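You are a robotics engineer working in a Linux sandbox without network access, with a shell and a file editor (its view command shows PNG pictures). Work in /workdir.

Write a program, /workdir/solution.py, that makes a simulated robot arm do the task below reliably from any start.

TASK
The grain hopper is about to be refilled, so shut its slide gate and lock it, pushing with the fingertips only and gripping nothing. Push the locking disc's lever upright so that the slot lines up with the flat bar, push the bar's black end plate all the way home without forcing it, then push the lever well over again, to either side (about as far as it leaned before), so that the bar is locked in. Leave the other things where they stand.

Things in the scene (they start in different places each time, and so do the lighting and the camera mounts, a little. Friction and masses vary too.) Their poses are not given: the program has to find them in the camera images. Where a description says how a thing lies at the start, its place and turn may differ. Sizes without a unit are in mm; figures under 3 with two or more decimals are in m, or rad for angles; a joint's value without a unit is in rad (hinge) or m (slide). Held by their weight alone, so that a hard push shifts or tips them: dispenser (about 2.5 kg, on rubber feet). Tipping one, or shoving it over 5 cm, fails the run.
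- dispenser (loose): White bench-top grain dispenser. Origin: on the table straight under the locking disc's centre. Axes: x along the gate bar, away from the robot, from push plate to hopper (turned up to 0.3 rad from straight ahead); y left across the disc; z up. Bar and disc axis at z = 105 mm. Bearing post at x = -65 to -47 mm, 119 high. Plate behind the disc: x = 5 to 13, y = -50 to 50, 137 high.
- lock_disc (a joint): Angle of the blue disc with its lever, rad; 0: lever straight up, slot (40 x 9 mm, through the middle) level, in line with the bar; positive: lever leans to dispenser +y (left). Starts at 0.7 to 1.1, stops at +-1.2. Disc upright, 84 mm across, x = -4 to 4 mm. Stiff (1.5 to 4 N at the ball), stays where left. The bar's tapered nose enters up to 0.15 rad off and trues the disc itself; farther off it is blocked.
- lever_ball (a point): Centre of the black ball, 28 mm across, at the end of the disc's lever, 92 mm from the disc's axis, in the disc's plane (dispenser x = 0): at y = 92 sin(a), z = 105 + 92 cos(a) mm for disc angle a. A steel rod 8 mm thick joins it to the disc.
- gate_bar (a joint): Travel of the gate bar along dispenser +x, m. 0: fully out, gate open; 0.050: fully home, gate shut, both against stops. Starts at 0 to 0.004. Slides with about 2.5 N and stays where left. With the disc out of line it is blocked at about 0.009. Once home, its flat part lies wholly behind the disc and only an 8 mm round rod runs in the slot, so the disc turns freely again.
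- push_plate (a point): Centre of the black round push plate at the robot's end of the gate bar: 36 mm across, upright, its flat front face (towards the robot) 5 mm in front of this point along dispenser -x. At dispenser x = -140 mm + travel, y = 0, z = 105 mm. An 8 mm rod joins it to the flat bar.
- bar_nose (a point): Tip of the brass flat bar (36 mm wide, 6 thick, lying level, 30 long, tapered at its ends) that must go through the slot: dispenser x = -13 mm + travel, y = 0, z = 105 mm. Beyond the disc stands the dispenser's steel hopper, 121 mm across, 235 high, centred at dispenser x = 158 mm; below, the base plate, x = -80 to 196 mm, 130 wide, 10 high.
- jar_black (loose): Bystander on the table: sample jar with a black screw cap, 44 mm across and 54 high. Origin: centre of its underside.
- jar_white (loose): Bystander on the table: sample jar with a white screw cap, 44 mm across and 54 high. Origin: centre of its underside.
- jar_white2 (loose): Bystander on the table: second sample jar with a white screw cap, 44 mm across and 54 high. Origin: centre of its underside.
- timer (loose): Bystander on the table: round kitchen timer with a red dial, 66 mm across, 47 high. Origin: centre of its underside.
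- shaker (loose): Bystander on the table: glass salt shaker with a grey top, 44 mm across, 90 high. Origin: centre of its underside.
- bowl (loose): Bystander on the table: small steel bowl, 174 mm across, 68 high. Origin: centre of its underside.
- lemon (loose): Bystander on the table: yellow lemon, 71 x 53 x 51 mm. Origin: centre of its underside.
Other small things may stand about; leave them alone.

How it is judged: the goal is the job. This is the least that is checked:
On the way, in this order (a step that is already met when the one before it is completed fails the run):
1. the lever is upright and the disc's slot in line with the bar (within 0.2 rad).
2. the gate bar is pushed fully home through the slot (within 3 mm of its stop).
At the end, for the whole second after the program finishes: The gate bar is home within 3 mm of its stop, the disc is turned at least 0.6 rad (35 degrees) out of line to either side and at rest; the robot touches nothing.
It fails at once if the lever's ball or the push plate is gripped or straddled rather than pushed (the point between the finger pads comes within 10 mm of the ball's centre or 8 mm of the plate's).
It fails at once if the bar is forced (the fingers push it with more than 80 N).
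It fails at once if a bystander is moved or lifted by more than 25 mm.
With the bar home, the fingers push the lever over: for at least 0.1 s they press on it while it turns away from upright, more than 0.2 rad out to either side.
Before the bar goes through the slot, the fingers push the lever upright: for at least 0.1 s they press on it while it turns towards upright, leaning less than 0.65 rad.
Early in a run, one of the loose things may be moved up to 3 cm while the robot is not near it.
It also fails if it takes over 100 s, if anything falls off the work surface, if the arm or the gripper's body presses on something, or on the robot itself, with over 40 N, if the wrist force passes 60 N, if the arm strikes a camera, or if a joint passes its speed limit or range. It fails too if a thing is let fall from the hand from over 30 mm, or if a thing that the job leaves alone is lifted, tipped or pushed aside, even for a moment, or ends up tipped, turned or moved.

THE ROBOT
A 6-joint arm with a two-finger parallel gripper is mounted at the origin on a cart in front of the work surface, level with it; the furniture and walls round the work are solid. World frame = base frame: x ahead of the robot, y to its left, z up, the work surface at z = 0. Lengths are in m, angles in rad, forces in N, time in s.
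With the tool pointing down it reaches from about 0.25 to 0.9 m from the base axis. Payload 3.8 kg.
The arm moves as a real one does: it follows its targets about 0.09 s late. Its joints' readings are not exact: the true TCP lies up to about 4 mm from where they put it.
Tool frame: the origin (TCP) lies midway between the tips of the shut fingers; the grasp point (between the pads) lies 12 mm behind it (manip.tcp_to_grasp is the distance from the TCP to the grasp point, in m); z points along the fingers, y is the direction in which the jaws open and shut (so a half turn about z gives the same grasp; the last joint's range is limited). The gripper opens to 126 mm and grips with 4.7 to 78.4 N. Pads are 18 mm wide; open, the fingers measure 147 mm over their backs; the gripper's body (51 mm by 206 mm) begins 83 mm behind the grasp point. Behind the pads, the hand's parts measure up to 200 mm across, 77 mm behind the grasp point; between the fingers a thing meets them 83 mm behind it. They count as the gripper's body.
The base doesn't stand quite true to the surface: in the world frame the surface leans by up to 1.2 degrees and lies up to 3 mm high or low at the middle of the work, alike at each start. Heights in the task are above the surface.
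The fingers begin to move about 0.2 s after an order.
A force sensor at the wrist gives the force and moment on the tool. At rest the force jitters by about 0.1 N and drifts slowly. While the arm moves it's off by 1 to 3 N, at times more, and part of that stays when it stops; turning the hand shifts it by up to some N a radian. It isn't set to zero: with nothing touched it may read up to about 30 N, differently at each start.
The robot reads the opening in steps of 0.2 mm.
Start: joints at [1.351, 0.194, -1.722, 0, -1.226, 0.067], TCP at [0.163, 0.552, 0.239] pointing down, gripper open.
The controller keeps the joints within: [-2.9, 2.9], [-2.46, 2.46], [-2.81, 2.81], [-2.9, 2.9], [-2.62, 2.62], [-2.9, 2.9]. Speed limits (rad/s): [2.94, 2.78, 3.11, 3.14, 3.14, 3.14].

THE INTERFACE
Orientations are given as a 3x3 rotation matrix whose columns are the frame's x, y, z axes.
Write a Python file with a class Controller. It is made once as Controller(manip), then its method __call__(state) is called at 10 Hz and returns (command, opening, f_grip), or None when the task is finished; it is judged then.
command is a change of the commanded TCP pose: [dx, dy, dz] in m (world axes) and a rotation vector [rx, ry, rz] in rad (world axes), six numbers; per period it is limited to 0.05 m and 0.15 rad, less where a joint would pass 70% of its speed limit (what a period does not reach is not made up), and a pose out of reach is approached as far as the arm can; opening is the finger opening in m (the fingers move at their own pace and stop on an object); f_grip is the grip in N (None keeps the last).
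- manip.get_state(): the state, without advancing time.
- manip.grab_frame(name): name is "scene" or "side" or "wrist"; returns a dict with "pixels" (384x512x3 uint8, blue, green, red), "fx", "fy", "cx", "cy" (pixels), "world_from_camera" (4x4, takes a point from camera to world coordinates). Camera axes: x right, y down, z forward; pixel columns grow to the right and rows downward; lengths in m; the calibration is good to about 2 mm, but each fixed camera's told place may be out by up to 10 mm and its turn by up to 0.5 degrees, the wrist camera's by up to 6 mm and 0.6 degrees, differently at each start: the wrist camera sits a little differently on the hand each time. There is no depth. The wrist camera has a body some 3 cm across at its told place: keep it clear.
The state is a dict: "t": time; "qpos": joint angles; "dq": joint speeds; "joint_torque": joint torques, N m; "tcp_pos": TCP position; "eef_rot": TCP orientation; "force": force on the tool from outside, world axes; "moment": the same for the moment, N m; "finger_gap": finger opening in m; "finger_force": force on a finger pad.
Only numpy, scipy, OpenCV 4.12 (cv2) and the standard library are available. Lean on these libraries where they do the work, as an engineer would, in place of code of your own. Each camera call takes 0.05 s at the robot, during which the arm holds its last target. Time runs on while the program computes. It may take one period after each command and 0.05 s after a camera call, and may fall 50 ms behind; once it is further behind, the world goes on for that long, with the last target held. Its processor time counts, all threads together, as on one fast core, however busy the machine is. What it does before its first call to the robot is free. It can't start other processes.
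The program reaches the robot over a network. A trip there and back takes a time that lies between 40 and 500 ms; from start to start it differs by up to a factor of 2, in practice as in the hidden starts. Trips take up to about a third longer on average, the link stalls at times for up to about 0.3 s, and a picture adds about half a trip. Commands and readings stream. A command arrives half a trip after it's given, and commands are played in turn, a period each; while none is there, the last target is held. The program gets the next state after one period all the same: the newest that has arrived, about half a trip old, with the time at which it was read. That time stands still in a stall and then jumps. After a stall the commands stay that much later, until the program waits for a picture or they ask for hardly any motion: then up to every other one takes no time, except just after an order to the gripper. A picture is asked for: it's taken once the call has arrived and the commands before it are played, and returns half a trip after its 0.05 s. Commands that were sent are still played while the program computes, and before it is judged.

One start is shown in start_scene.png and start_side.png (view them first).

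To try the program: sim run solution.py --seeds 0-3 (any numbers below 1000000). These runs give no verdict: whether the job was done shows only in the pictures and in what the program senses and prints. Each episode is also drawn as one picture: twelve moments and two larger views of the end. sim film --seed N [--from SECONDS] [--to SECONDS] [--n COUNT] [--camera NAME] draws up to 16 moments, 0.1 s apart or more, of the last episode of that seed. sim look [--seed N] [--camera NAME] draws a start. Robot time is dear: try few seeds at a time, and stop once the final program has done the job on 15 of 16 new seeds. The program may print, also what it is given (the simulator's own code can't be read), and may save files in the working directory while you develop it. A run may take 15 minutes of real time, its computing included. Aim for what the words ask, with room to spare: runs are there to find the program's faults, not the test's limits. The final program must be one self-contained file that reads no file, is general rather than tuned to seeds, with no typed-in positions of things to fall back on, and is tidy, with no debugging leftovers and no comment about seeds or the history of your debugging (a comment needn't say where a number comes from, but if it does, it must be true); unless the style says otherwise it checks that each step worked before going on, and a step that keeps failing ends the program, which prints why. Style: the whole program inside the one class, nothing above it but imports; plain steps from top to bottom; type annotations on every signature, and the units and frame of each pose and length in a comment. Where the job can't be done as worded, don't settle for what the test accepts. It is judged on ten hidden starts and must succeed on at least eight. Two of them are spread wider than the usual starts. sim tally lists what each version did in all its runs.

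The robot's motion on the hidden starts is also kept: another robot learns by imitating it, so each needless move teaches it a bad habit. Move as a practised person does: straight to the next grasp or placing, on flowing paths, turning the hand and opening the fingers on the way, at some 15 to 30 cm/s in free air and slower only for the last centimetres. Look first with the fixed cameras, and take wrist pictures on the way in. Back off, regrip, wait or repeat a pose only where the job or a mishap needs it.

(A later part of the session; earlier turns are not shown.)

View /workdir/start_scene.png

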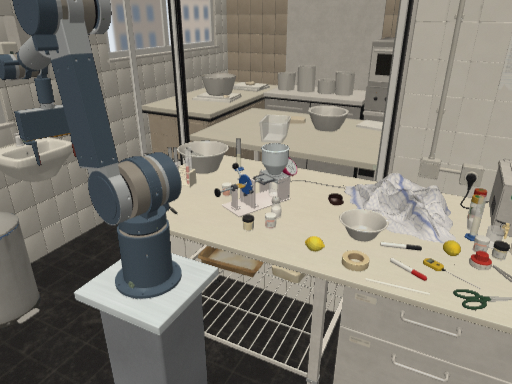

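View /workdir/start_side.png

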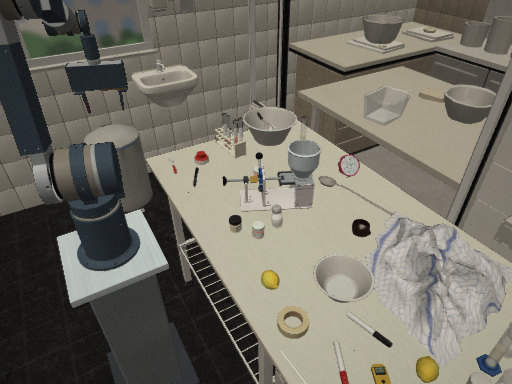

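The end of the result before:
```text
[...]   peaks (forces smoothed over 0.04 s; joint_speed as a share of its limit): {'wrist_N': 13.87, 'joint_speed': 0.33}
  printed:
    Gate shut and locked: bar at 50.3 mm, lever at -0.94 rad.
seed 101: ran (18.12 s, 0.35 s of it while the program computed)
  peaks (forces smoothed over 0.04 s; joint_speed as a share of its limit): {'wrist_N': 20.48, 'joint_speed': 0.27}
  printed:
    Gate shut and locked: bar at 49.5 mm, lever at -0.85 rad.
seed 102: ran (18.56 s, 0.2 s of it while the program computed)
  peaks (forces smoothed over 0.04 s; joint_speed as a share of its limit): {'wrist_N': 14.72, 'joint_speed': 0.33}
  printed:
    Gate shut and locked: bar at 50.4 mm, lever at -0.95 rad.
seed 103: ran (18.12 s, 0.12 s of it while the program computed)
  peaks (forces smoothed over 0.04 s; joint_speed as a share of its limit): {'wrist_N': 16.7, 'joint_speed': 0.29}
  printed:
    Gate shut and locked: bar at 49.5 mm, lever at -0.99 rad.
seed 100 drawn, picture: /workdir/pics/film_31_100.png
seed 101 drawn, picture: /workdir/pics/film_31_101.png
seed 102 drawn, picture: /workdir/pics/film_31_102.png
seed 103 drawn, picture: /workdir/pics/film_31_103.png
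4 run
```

```bash
cd /workdir; sim run solution.py --seeds 104-109 | grep -v drawn; sim run solution.py --seeds 110-115 | grep -v drawn; python3 - <<'E'
import cv2,glob,numpy as np
T=[]
for s in range(100,116):
    im=cv2.imread(glob.glob(f'pics/film_*_{s}.png')[0])[675:]
    t=cv2.resize(im[:, :600],(480,360));cv2.putText(t,str(s),(10,340),0,1,(0,255,255),2);T.append(t)
cv2.imwrite('m.png',np.vstack([np.hstack(T[4*k:4*k+4]) for k in range(4)]))
E
```

View /workdir/m.png

```text
seed 104: ran (17.72 s, 0.33 s of it while the program computed)
  peaks (forces smoothed over 0.04 s; joint_speed as a share of its limit): {'wrist_N': 18.01, 'joint_speed': 0.32}
  printed:
    Gate shut and locked: bar at 50.1 mm, lever at -0.83 rad.
seed 105: ran (17.74 s, 0.39 s of it while the program computed)
  peaks (forces smoothed over 0.04 s; joint_speed as a share of its limit): {'wrist_N': 17.46, 'joint_speed': 0.29}
  printed:
    Gate shut and locked: bar at 49.5 mm, lever at -0.85 rad.
seed 106: ran (17.87 s, 0.3 s of it while the program computed)
  peaks (forces smoothed over 0.04 s; joint_speed as a share of its limit): {'wrist_N': 12.94, 'joint_speed': 0.24}
  printed:
    Gate shut and locked: bar at 49.6 mm, lever at -1.00 rad.
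seed 107: ran (17.83 s, 0.34 s of it while the program computed)
  peaks (forces smoothed over 0.04 s; joint_speed as a share of its limit): {'wrist_N': 16.97, 'joint_speed': 0.28}
  printed:
    Gate shut and locked: bar at 49.5 mm, lever at -0.89 rad.
seed 108: ran (17.7 s)
  peaks (forces smoothed over 0.04 s; joint_speed as a share of its limit): {'wrist_N': 19.76, 'joint_speed': 0.31}
  printed:
    Gate shut and locked: bar at 49.5 mm, lever at -0.81 rad.
seed 109: ran (17.36 s, 0.1 s of it while the program computed)
  peaks (forces smoothed over 0.04 s; joint_speed as a share of its limit): {'wrist_N': 14.0, 'joint_speed': 0.31}
  printed:
    Gate shut and locked: bar at 50.4 mm, lever at -0.91 rad.
6 run
seed 110: ran (18.13 s, 0.1 s of it while the program computed)
  peaks (forces smoothed over 0.04 s; joint_speed as a share of its limit): {'wrist_N': 15.07, 'joint_speed': 0.25}
  printed:
    Gate shut and locked: bar at 49.6 mm, lever at -1.02 rad.
seed 111: ran (17.68 s, 0.09 s of it while the program computed)
  peaks (forces smoothed over 0.04 s; joint_speed as a share of its limit): {'wrist_N': 12.09, 'joint_speed': 0.24}
  printed:
    Gate shut and locked: bar at 49.6 mm, lever at -1.01 rad.
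seed 112: ran (15.56 s, 0.1 s of it while the program computed)
  peaks (forces smoothed over 0.04 s; joint_speed as a share of its limit): {'wrist_N': 15.78, 'joint_speed': 0.29}
  printed:
    Gate shut and locked: bar at 49.5 mm, lever at -0.84 rad.
seed 113: ran (17.77 s, 0.12 s of it while the program computed)
  peaks (forces smoothed over 0.04 s; joint_speed as a share of its limit): {'wrist_N': 20.67, 'joint_speed': 0.25}
  printed:
    Gate shut and locked: bar at 49.2 mm, lever at -0.92 rad.
seed 114: ran (17.49 s, 0.07 s of it while the program computed)
  peaks (forces smoothed over 0.04 s; joint_speed as a share of its limit): {'wrist_N': 13.83, 'joint_speed': 0.24}
  printed:
    Gate shut and locked: bar at 48.7 mm, lever at -1.00 rad.
seed 115: ran (17.22 s)
  peaks (forces smoothed over 0.04 s; joint_speed as a share of its limit): {'wrist_N': 19.96, 'joint_speed': 0.28}
  printed:
    Gate shut and locked: bar at 49.5 mm, lever at -0.85 rad.
6 run
```

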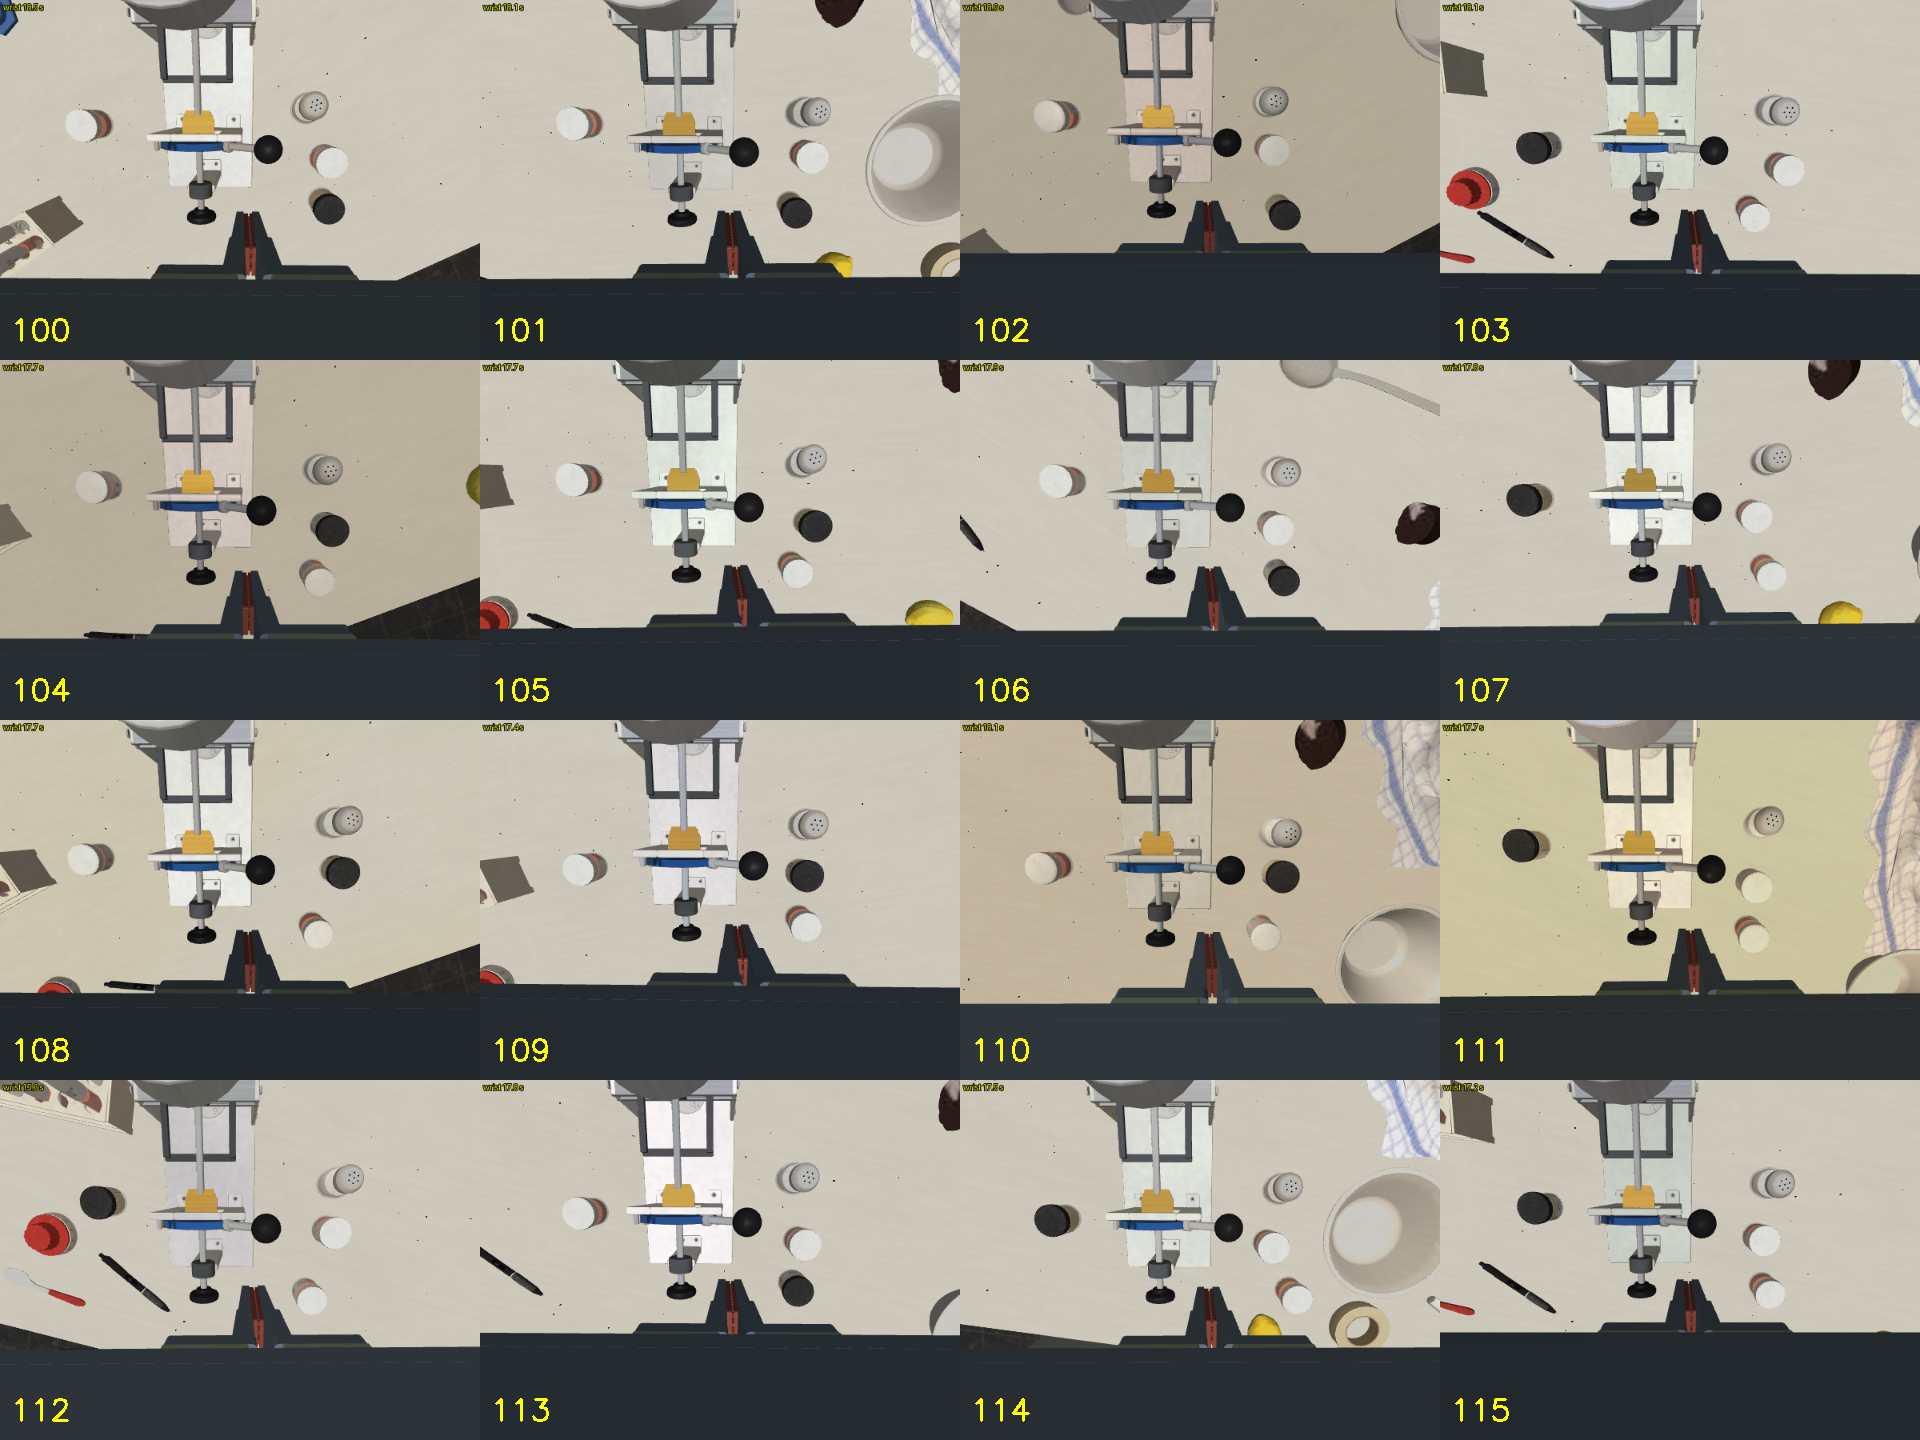

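```bash
cd /workdir; sim tally; mkdir -p dev; mv data v*.py off*.py probe*.py coarse.py dev.py devtail.py f1.py f2.py faulttail*.py show.py st.py m*.png dev/; rm -rf __pycache__; ls
```

```text
version 1, probe0.py: 2 runs, on seeds 0-1; peak wrist force 0 N, highest fall 0 mm, largest shift of a thing to be left alone 0 mm
version 2, probe0.py: 14 runs, on seeds 2-15; peak wrist force 0 N, highest fall 0 mm, largest shift of a thing to be left alone 0 mm
version 3, probe1.py: 4 runs, on seeds 7-8,11-12; peak wrist force 3 N, highest fall 0 mm, largest shift of a thing to be left alone 0 mm
version 4, dev.py: 1 runs, on seeds 0; peak wrist force 18 N, highest fall 0 mm, largest shift of a thing to be left alone 0 mm
version 5, dev.py: 4 runs, on seeds 7-10; peak wrist force 17 N, highest fall 0 mm, largest shift of a thing to be left alone 0 mm
version 6, f1.py: 1 runs, on seeds 1; peak wrist force 16 N, highest fall 0 mm, largest shift of a thing to be left alone 0 mm
version 7, f2.py: 1 runs, on seeds 2; peak wrist force 22 N, highest fall 0 mm, largest shift of a thing to be left alone 0 mm
version 8, solution.py as it stands: 16 runs, on seeds 100-115; peak wrist force 21 N, highest fall 0 mm, largest shift of a thing to be left alone 0 mm
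dev
pics
solution.py
start_scene.png
start_side.png
```

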